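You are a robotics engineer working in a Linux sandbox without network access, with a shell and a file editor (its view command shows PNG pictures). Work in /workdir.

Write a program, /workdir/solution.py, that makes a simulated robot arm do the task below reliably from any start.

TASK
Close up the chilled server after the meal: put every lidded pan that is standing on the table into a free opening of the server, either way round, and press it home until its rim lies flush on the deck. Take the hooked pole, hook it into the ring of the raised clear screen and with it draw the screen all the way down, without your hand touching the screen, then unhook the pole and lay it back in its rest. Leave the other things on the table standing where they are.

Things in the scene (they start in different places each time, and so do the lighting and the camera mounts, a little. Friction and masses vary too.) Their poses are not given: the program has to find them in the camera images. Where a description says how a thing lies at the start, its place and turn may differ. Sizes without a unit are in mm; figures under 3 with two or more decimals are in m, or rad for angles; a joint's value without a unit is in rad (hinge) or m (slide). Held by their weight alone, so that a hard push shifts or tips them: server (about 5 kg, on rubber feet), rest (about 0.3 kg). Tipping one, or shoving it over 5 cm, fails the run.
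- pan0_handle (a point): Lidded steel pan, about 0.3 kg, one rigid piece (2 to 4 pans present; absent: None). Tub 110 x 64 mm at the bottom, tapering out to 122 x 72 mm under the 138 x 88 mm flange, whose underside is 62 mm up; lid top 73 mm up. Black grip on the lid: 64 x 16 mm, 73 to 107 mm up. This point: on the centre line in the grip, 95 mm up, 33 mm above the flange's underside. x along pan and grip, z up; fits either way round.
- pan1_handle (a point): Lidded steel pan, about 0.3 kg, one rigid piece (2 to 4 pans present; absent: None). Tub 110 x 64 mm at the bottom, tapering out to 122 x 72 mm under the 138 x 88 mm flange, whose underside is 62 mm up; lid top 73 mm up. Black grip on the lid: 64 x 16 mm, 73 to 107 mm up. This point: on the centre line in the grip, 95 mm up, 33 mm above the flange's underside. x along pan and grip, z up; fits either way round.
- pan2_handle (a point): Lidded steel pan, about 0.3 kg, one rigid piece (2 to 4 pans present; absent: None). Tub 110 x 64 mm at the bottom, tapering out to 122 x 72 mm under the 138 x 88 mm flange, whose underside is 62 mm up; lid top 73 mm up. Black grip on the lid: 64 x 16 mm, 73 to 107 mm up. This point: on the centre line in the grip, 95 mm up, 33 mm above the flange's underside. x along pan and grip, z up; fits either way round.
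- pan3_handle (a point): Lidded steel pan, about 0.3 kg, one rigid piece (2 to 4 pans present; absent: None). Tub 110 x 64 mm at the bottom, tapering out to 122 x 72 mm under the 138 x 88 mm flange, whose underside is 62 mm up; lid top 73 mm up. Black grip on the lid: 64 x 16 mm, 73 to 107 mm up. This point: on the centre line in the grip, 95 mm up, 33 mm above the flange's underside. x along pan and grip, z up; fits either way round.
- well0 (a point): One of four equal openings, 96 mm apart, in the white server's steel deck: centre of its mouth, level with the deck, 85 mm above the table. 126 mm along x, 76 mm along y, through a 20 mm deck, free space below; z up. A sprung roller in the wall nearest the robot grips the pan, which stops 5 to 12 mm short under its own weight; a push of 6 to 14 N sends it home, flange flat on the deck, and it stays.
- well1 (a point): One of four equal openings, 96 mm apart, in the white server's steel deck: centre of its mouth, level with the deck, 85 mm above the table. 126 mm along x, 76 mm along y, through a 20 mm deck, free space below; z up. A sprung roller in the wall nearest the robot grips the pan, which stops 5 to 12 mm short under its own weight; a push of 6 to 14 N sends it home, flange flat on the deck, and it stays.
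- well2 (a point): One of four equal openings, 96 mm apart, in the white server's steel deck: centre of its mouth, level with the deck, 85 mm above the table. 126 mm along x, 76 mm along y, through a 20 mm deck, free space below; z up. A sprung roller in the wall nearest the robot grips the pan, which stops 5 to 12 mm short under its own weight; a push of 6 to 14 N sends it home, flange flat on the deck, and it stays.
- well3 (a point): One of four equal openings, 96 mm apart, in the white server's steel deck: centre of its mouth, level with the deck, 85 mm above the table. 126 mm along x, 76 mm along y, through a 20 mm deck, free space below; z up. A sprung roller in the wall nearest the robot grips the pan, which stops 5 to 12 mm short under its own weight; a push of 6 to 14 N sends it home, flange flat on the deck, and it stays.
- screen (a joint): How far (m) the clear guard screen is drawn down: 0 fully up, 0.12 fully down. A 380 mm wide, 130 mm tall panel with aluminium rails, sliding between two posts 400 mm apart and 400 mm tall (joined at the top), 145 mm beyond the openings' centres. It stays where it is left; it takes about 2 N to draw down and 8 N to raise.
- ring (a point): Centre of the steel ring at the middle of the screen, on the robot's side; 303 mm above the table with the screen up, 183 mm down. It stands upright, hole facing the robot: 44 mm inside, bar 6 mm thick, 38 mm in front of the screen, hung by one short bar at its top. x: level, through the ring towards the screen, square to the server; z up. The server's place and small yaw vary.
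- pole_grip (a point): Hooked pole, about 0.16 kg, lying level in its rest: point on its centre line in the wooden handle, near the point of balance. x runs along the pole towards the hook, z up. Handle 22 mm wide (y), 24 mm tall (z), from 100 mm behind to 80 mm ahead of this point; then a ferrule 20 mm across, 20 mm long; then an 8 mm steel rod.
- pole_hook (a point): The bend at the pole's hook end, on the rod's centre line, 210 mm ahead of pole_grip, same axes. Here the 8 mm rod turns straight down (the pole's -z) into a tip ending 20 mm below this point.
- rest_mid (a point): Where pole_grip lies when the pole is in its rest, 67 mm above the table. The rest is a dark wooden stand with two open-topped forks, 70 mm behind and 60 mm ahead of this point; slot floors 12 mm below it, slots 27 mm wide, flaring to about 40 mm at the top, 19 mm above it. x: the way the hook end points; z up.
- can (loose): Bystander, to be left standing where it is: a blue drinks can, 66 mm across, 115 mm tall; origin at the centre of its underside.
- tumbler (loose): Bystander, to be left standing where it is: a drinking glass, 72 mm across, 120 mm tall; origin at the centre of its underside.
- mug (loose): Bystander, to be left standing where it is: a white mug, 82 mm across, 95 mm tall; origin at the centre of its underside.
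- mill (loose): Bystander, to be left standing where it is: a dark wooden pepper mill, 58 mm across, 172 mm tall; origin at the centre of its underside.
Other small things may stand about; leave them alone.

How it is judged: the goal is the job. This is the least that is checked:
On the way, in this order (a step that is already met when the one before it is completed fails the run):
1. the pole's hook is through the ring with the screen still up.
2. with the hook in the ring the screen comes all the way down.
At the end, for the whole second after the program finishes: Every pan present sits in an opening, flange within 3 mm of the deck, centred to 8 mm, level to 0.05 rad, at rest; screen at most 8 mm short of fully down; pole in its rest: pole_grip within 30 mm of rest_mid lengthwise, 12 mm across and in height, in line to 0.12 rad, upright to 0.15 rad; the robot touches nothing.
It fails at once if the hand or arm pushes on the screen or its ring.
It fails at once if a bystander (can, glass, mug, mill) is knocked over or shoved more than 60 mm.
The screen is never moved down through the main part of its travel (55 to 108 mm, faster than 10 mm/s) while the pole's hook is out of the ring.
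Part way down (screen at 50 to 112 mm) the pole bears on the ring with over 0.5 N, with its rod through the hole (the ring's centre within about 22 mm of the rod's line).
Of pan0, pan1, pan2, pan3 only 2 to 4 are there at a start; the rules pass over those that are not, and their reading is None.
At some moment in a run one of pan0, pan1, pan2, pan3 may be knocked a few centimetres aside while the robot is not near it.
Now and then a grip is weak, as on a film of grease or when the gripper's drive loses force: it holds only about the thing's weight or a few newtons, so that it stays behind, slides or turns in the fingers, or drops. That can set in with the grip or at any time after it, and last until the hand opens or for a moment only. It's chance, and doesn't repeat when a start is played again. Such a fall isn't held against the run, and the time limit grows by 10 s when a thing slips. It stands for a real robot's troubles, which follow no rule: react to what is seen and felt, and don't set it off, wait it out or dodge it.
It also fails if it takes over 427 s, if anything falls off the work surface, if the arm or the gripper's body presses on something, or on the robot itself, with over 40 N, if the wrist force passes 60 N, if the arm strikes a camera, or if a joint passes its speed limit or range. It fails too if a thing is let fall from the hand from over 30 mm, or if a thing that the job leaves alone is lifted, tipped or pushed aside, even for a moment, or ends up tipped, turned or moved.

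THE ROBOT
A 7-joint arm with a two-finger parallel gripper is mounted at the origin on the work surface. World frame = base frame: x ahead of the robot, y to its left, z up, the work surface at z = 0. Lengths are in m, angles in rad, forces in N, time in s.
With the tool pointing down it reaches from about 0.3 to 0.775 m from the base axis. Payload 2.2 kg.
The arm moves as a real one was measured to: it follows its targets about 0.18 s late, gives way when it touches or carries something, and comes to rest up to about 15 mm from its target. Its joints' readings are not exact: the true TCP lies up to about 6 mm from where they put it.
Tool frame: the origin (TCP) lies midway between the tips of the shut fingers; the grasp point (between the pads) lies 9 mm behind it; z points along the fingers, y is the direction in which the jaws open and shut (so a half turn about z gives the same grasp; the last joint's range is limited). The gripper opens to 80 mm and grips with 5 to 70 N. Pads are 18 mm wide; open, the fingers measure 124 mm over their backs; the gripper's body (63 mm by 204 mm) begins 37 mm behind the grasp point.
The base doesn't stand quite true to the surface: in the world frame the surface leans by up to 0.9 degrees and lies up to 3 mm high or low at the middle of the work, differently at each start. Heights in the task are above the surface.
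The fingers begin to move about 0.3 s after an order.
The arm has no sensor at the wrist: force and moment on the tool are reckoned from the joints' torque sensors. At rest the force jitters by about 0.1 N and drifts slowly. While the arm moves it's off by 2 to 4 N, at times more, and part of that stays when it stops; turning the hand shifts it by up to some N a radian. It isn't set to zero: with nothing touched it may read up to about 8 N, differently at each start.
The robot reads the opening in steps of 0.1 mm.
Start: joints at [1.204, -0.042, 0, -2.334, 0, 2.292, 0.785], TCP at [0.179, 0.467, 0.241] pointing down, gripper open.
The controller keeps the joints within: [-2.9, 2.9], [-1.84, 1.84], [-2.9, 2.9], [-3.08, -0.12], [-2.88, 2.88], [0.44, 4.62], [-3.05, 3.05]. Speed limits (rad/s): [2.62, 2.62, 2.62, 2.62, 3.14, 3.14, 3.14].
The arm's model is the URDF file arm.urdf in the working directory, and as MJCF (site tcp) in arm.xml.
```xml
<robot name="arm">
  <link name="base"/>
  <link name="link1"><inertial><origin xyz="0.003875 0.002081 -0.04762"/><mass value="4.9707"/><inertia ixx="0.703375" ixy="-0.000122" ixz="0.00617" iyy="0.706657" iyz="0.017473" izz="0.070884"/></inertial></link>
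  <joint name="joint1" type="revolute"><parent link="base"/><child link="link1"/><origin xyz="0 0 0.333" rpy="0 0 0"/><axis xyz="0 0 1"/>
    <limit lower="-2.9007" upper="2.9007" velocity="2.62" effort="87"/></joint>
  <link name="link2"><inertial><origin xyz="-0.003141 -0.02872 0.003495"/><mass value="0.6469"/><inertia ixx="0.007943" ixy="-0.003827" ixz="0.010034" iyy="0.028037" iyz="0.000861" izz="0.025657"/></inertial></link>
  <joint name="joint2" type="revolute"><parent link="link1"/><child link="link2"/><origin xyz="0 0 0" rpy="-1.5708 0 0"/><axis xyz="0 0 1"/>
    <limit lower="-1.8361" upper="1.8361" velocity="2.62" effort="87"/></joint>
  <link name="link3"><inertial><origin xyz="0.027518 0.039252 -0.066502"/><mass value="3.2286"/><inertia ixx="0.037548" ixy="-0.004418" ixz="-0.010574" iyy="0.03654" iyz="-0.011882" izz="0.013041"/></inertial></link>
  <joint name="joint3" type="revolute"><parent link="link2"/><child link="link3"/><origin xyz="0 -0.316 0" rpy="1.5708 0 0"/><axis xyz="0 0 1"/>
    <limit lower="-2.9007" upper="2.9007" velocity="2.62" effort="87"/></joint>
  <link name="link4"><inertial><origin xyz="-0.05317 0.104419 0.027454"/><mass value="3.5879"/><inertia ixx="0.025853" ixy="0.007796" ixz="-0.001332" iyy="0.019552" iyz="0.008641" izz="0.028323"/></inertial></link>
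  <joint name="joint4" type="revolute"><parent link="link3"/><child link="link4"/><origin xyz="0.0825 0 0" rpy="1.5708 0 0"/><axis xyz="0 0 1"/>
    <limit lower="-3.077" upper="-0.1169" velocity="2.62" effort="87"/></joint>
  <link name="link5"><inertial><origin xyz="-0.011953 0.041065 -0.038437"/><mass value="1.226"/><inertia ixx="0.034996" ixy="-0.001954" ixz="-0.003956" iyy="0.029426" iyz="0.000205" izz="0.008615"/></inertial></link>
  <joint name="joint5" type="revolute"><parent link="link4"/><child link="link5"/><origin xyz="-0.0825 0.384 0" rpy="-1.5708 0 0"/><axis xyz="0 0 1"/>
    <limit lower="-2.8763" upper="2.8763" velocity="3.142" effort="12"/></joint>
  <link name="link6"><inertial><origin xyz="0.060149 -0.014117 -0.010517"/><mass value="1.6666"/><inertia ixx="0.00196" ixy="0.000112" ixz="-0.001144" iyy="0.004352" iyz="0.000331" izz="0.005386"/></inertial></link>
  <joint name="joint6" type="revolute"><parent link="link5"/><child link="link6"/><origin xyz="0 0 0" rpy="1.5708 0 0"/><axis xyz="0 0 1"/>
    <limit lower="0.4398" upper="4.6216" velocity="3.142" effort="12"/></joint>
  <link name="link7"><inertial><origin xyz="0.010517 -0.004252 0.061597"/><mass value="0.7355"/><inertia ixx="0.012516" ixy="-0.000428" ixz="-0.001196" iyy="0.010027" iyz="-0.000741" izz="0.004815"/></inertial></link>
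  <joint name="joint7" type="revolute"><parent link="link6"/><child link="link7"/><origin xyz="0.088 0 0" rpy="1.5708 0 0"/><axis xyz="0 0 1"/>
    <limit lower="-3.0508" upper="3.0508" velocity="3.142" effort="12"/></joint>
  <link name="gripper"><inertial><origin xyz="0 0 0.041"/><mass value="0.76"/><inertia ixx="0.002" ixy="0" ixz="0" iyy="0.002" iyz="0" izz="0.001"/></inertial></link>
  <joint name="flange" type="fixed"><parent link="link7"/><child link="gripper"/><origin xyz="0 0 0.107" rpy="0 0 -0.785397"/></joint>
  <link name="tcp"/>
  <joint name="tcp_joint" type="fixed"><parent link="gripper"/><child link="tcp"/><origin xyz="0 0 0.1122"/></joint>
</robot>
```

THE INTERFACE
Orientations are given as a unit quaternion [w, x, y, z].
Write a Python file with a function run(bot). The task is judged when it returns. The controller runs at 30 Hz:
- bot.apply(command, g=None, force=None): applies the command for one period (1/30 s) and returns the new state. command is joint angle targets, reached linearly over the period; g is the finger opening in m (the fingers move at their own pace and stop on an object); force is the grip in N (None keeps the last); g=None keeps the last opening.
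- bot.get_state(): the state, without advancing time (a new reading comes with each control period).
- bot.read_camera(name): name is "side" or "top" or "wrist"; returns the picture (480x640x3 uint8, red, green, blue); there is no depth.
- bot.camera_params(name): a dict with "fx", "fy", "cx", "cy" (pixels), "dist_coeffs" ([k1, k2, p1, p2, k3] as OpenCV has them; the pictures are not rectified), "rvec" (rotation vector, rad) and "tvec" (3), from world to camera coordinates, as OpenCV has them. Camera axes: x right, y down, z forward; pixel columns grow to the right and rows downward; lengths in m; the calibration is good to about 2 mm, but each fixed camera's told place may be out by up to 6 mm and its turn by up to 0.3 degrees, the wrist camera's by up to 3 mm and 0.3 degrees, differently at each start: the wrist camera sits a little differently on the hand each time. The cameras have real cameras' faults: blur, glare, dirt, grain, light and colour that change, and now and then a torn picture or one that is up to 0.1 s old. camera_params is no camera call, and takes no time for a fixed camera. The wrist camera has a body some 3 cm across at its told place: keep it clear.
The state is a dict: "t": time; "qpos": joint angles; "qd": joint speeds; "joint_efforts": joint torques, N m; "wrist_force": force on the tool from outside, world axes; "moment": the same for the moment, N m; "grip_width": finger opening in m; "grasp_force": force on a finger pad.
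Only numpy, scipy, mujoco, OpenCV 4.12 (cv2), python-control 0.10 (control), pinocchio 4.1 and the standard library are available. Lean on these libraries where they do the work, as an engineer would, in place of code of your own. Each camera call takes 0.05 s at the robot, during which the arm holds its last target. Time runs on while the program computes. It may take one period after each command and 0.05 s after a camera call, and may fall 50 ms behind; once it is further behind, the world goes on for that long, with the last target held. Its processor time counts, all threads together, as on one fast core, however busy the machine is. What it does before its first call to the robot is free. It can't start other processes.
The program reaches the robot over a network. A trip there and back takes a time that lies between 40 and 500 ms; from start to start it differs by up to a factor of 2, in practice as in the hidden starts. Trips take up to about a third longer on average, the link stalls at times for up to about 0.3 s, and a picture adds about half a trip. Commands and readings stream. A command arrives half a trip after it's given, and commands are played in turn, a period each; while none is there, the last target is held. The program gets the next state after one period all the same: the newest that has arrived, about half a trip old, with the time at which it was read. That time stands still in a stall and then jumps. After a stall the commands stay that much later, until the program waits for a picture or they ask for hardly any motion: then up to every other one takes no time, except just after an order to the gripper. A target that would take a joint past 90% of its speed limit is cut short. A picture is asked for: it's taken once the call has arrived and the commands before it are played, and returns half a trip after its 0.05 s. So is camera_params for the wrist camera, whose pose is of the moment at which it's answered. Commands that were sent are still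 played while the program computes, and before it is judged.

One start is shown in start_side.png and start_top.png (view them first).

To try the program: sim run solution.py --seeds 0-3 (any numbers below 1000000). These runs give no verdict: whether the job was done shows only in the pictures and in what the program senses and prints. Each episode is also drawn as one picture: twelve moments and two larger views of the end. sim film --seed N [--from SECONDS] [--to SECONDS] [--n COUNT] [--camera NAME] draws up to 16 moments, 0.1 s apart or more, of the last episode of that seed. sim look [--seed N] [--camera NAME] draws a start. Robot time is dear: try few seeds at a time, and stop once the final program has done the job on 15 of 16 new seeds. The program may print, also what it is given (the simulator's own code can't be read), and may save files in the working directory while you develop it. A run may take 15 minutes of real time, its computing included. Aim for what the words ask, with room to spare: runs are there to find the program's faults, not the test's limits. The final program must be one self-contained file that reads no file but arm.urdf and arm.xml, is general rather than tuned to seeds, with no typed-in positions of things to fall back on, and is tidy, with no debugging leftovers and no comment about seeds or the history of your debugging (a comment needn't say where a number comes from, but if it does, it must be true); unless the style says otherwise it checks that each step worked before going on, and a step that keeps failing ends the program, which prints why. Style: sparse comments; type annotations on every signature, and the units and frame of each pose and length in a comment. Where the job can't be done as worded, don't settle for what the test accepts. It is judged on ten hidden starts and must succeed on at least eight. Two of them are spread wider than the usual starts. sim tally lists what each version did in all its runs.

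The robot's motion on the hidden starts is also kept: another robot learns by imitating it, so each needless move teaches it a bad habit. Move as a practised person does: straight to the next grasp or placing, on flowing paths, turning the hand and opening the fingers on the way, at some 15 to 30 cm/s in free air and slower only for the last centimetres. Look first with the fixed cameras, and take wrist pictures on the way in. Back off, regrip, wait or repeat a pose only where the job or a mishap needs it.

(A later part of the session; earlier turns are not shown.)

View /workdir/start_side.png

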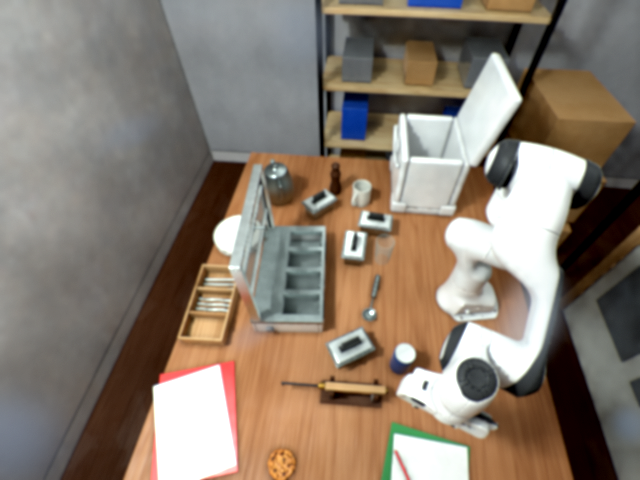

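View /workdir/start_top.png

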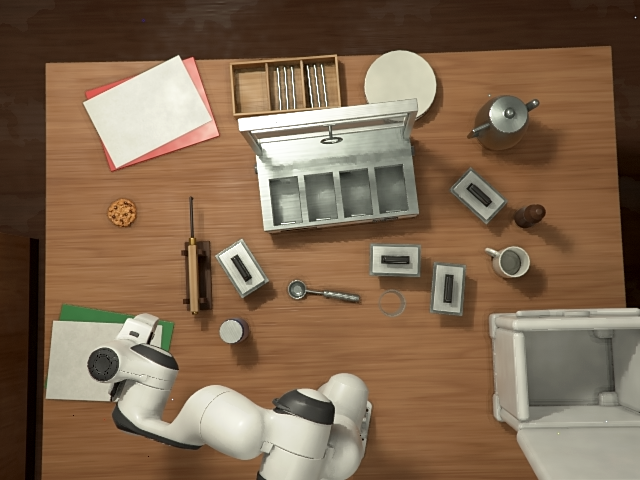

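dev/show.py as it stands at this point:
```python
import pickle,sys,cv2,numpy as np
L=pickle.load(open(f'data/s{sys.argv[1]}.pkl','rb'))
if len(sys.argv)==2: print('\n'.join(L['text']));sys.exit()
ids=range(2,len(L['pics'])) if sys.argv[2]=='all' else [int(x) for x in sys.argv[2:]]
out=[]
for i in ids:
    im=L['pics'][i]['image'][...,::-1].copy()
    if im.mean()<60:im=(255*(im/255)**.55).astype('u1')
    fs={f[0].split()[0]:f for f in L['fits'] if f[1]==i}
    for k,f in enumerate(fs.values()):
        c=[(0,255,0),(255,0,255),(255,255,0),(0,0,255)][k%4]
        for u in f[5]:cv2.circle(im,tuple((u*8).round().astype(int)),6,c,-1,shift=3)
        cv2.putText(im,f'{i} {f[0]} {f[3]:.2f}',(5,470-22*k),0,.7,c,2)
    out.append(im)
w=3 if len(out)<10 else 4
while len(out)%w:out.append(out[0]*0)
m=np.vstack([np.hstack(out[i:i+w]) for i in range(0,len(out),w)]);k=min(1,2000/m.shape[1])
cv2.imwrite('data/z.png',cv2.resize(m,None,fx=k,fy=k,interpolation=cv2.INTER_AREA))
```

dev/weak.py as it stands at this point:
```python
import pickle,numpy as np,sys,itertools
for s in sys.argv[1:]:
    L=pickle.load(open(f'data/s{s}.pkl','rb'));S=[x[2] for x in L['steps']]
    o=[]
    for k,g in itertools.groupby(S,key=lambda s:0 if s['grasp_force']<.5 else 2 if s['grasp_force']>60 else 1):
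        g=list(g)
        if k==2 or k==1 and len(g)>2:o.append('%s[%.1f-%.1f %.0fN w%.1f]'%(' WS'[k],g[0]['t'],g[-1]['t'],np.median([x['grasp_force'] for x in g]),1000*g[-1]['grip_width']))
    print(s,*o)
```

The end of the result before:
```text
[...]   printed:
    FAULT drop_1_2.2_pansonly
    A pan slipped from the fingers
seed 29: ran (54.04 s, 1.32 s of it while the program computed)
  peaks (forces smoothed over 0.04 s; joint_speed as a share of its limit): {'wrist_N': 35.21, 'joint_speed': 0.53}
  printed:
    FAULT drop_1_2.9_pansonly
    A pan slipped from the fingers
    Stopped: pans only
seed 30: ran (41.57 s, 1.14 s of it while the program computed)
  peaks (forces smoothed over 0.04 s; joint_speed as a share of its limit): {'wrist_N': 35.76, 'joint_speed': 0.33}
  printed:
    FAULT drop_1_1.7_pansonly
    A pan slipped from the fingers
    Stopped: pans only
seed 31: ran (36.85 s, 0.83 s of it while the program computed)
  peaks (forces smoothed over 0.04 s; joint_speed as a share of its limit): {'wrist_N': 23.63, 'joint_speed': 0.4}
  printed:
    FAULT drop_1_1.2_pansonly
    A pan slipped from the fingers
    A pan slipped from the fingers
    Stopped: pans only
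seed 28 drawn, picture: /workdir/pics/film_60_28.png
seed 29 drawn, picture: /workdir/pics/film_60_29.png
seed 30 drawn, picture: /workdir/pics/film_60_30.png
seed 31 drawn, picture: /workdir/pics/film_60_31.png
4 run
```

```bash
cd /workdir && for s in 29 30 31; do echo == $s; python dev/show.py $s | head -34 | cut -c1-150; done; sim tally | tail -2
```

View /workdir/pics/film_60_28.png

```text
== 29
  1.32 plan 0.141 [ 0.     0.    -0.006  0.     0.     0.   ] 3 0
  3.80 pan 1.08 pic 2 sup 0.79 n 222 sc 1.23 [0.4047 0.1984 0.0956] [ 0.8452  0.0006 -0.001 ]
  3.80 moved [ 0.0073 -0.0031  0.0006 -0.001   0.0006  0.0074] False
  8.16 held pic 3 sup 0.74 n 128 sc 0.98 [0.6003 0.182  0.2063] [-0.0472  0.0015 -0.0057]
  8.25 server pic 3 sup 0.58 n 138 sc 0.67 [0.6005 0.0346 0.0903] [-0.0374  0.001  -0.0053]
  8.28 FAULT now
 10.28 pan lost at [0.6067 0.1796 0.1743] w 0.000476
 12.55 pan 0.91 pic 4 sup 0.69 n 165 sc 0.98 [0.6063 0.1762 0.1243] [-0.0263  0.0699 -0.0083]
 12.66 plan -4.997 [ 0.     0.    -0.006  0.     0.     0.   ] 3 0
 15.53 held pic 5 sup 0.57 n 91 sc 0.90 [0.6047 0.1768 0.1238] [-0.0261  0.0695 -0.0119]
 15.53 short [-0.0012 -0.0019  0.0012] 0.06866788381809441 by fk [ 0.0001 -0.0019  0.0008] F 21.3
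 16.39 held pic 6 sup 0.60 n 104 sc 0.90 [0.6044 0.1768 0.1232] [-0.0255  0.069  -0.0119]
 16.39 short [-0.0015 -0.0019  0.0006] 0.06820955290063 by fk [-0.     -0.002   0.0006] F 28.4
 17.18 held pic 7 sup 0.60 n 105 sc 0.90 [0.6043 0.1767 0.1229] [-0.0253  0.0696 -0.0121]
 17.18 short [-0.0016 -0.002   0.0004] 0.06883344542450895 by fk [-0.0002 -0.002   0.0003] F 35.5
 19.10 held pic 8 sup 0.62 n 103 sc 0.93 [0.6037 0.1786 0.2098] [-0.0378  0.0049 -0.0023]
 19.10 server pic 8 sup 0.71 n 161 sc 0.75 [0.5995 0.034  0.0895] [-0.0273  0.0013 -0.0088]
 21.28 held pic 9 sup 0.54 n 94 sc 0.91 [0.6031 0.1778 0.1224] [-0.029  -0.004  -0.0067]
 21.28 short [-0.0004 -0.0005  0.0011] 0.005691873778711629 by fk [ 0.0009 -0.0001  0.0016] F 25.0
 21.67 plan 0.277 [ 0.     0.    -0.006  0.     0.     0.   ] 2 0
 24.16 pan 1.13 pic 10 sup 0.82 n 223 sc 1.30 [ 0.4385 -0.0924  0.0989] [ 1.356  -0.0022 -0.0013]
 24.16 moved [-0.0058  0.0059 -0.0015 -0.0013 -0.0022 -0.0054] False
 28.88 held pic 11 sup 0.68 n 120 sc 0.94 [0.6018 0.0835 0.2112] [-0.0307  0.0054 -0.0018]
 28.94 server pic 11 sup 0.68 n 167 sc 0.77 [0.5977 0.0327 0.0895] [-0.0271 -0.0005 -0.0127]
 31.17 held pic 12 sup 0.66 n 117 sc 0.87 [0.5981 0.0806 0.1224] [-0.0252  0.0045 -0.0141]
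 31.17 short [-0.0009 -0.0005  0.0005] 0.005222322531086527 by fk [-0.0019 -0.0004 -0.001 ] F 26.1
 31.58 plan 0.082 [ 0.     0.    -0.006  0.     0.     0.   ] 1 0
 34.33 pan 1.00 pic 13 sup 0.79 n 186 sc 1.17 [ 0.6107 -0.3264  0.1049] [ 0.0059 -0.0035 -0.0053]
 34.33 moved [-0.0028 -0.034   0.006  -0.0053 -0.0036  0.0059] True
 34.38 plan 0.101 [ 0.     0.    -0.006  0.     0.     0.   ] 1 0
 39.35 held pic 14 sup 0.68 n 121 sc 0.98 [ 0.5946 -0.0149  0.2119] [-0.0283  0.0011 -0.0112]
 39.43 server pic 14 sup 0.72 n 117 sc 0.82 [0.5955 0.0316 0.0893] [-0.0269 -0.0015 -0.0145]
 41.72 held pic 15 sup 0.62 n 105 sc 0.87 [ 0.5937 -0.0159  0.1239] [-0.0246 -0.0001 -0.0138]
 41.72 short [-0.0004 -0.0001  0.0009] 0.0015377242406673988 by fk [-0.0008 -0.0001 -0.0006] F 25.9
== 30
  1.39 plan 0.220 [ 0.     0.    -0.006  0.     0.     0.   ] 3 0
  3.95 pan 0.95 pic 2 sup 0.81 n 208 sc 1.15 [0.394  0.1596 0.0923] [-0.4867 -0.0057  0.0005]
  3.95 moved [ 0.0064  0.0119 -0.0027  0.0006 -0.0057  0.0369] False
  7.25 FAULT now
  8.35 held pic 3 sup 0.31 n 44 sc 0.26 [0.5899 0.1349 0.2067] [ 0.0237 -0.01   -0.0038]
  8.49 slipped pic 3 sup 0.45 n 86 sc 0.55 [0.5987 0.1341 0.1899] [ 0.0254 -0.035  -0.0042]
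  8.56 server pic 3 sup 0.76 n 162 sc 0.82 [ 0.5932 -0.0172  0.0868] [ 0.0271 -0.0097 -0.0049]
  9.39 pan lost at [0.5865 0.1336 0.2081] w 0.000476
 11.37 pan 1.03 pic 4 sup 0.76 n 214 sc 1.17 [0.5888 0.1276 0.1169] [ 0.0362 -0.0009  0.0527]
 11.44 plan -4.997 [ 0.     0.    -0.006  0.     0.     0.   ] 3 0
 14.44 held pic 5 sup 0.49 n 82 sc 0.85 [0.5861 0.1277 0.1187] [ 0.0365 -0.0025  0.0505]
 14.44 short [-0.0029  0.0009 -0.0004] 0.0559315683060422 by fk [-0.0008  0.0021 -0.003 ] F 16.2
 15.22 held pic 6 sup 0.48 n 85 sc 0.82 [0.5859 0.1276 0.1181] [ 0.0369 -0.0028  0.0503]
 15.22 short [-0.0031  0.0008 -0.001 ] 0.055703831189168655 by fk [-0.0009  0.0021 -0.0032] F 22.6
 16.00 held pic 7 sup 0.45 n 84 sc 0.85 [0.5857 0.1275 0.118 ] [ 0.0368 -0.0015  0.0501]
 16.00 short [-0.0033  0.0007 -0.0011] 0.055724746884746185 by fk [-0.0011  0.002  -0.0035] F 29.8
 17.96 held pic 8 sup 0.57 n 95 sc 0.94 [0.5853 0.1271 0.2064] [ 0.0241 -0.0064 -0.0006]
 18.02 server pic 8 sup 0.77 n 163 sc 0.82 [ 0.5929 -0.0176  0.0865] [ 0.0312 -0.0121 -0.0074]
 20.35 held pic 9 sup 0.51 n 83 sc 0.86 [0.5862 0.1268 0.1189] [ 0.0291 -0.0053 -0.006 ]
 20.35 short [-0.0018  0.0004  0.0005] 0.006948999064300516 by fk [-0.0019 -0.0002 -0.0009] F 25.7
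 20.74 plan 0.180 [ 0.     0.    -0.006  0.     0.     0.   ] 1 0
 23.26 pan 1.00 pic 10 sup 0.81 n 227 sc 1.26 [ 0.4043 -0.1438  0.0937] [-0.8502 -0.0036  0.002 ]
 23.26 moved [-0.0031 -0.0058 -0.0031  0.002  -0.0036 -0.0125] False
 27.73 held pic 11 sup 0.67 n 115 sc 0.91 [ 0.5904 -0.0638  0.2078] [ 0.028  -0.0109 -0.0069]
 27.79 server pic 11 sup 0.72 n 147 sc 0.82 [ 0.5888 -0.0193  0.0872] [ 0.0342 -0.0146 -0.0081]
 30.03 held pic 12 sup 0.60 n 107 sc 0.85 [ 0.5894 -0.0663  0.1199] [ 0.0332 -0.0124 -0.0074]
 30.03 short [-0.0005  0.0007 -0.0007] 0.00235591542697686 by fk [-0.0001  0.0011 -0.0001] F 24.9
 30.43 plan 0.045 [ 0.     0.    -0.006  0.     0.     0.   ] 0 0
 32.73 pan 1.01 pic 13 sup 0.80 n 220 sc 1.26 [ 0.5005 -0.323   0.0977] [ 0.098  -0.0042 -0.0014]
 32.73 moved [-0.0018 -0.004   0.004  -0.0014 -0.0042 -0.0067] False
 37.16 held pic 14 sup 0.72 n 123 sc 0.99 [ 0.5912 -0.1621  0.2098] [ 0.0321 -0.0144 -0.0053]
 37.19 server pic 14 sup 0.68 n 105 sc 0.73 [ 0.5883 -0.0202  0.0866] [ 0.0371 -0.0146 -0.0078]
 39.60 held pic 15 sup 0.66 n 110 sc 0.92 [ 0.5911 -0.1634  0.1222] [ 0.0341 -0.0074 -0.0056]
 39.60 short [-0.0021  0.0005  0.0015] 0.007585970504722447 by fk [-0.002   0.0004  0.0005] F 29.1
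== 31
  1.39 plan 0.220 [ 0.     0.    -0.006  0.     0.     0.   ] 1 0
  5.68 pan 1.03 pic 2 sup 0.84 n 229 sc 1.31 [ 0.4786 -0.3233  0.0974] [ 1.0102  0.0001 -0.0053]
  5.68 moved [-0.009  -0.0017  0.0024 -0.0053 -0.      0.0677] False
  8.45 FAULT now
  8.89 pan lost at [ 0.4813 -0.3232  0.1118] w 0.015827
 11.22 pan 1.12 pic 3 sup 0.83 n 224 sc 1.29 [ 0.48   -0.3238  0.0974] [ 1.0084  0.0079 -0.0245]
 11.25 plan 0.204 [ 0.     0.    -0.006  0.     0.     0.   ] 1 0
 16.53 held pic 4 sup 0.64 n 114 sc 0.91 [0.5876 0.0078 0.2084] [0.0026 0.0009 0.0001]
 16.62 server pic 4 sup 0.73 n 211 sc 0.82 [0.5906 0.0605 0.0915] [ 0.0069 -0.0127 -0.0073]
 18.79 held pic 5 sup 0.62 n 112 sc 0.86 [0.5902 0.0121 0.1245] [ 0.01   -0.0158 -0.0078]
 18.82 short [-0.0003 -0.0007 -0.0004] 0.0031083165402656147 by fk [ 0.0001 -0.0008 -0.0003] F 27.3
 19.25 plan 0.390 [-0.012   0.     -0.006   6.2832  0.      0.    ] 0 0
 22.05 pan 1.00 pic 6 sup 0.82 n 233 sc 1.15 [ 0.6347 -0.3318  0.1017] [-1.4667 -0.0017  0.0013]
 22.05 moved [ 0.0017 -0.0061  0.0001  0.0013 -0.0017 -0.0006] False
 25.53 pan lost at [ 0.6326 -0.3307  0.1139] w 0.015708
 27.55 pan 1.05 pic 7 sup 0.82 n 234 sc 1.18 [ 0.6314 -0.3303  0.1013] [-1.4715 -0.0129  0.007 ]
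 27.55 plan 0.185 [ 0.     0.    -0.006  0.     0.     0.   ] 0 0
 32.61 held pic 8 sup 0.72 n 125 sc 0.98 [ 0.589  -0.0847  0.215 ] [ 0.0014 -0.0155 -0.0075]
 32.65 server pic 8 sup 0.78 n 137 sc 0.82 [0.5891 0.0598 0.0895] [ 0.0081 -0.0129 -0.0085]
 34.90 held pic 9 sup 0.58 n 110 sc 0.81 [ 0.5897 -0.0849  0.124 ] [ 0.0104 -0.0154 -0.0071]
 34.90 short [-0.0001 -0.0009  0.0002] 0.0028823741124567063 by fk [-0.0003 -0.0001 -0.0002] F 25.9
version 9, dev/sol_dev.py: 4 runs, on seeds 28-31; peak wrist force 60 N, highest fall 56 mm, largest shift of a thing to be left alone 1 mm
The program as it stands hasn't run.
```

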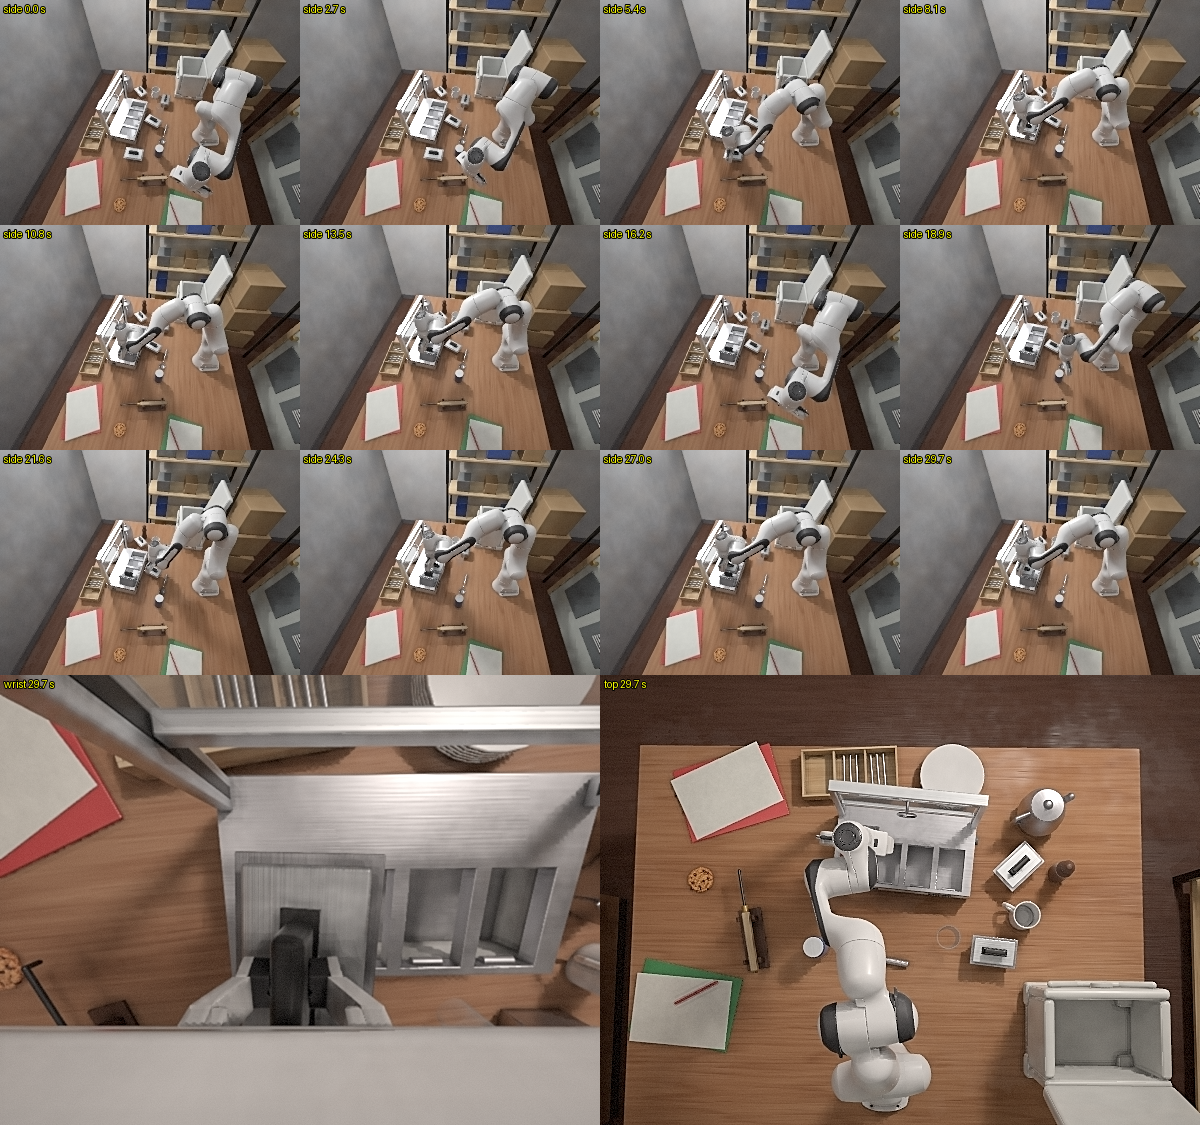

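```bash
cd /workdir && sim film --seed 28 --from 7.5 --to 16.5 --n 12 --camera wrist; python dev/weak.py 29 30 31
```

```text
picture: /workdir/pics/part_0_28.png
29 S[5.5-8.8 70N w15.6] W[9.9-11.1 4N w21.9] S[14.8-21.8 70N w15.4] S[26.0-31.7 70N w15.6] S[36.4-42.2 70N w15.6] S[46.7-52.5 70N w15.6]
30 S[5.8-7.8 70N w15.6] S[13.7-20.9 68N w15.6] S[25.1-30.6 70N w15.6] S[34.6-40.0 70N w15.6]
31 S[7.5-7.7 70N w15.6] W[7.7-8.9 7N w15.8] S[10.2-10.2 70N w15.6] S[13.2-19.4 70N w15.6] S[23.9-24.0 70N w15.6] W[24.1-26.1 38N w15.7] S[29.5-35.3 70N w15.6]
```

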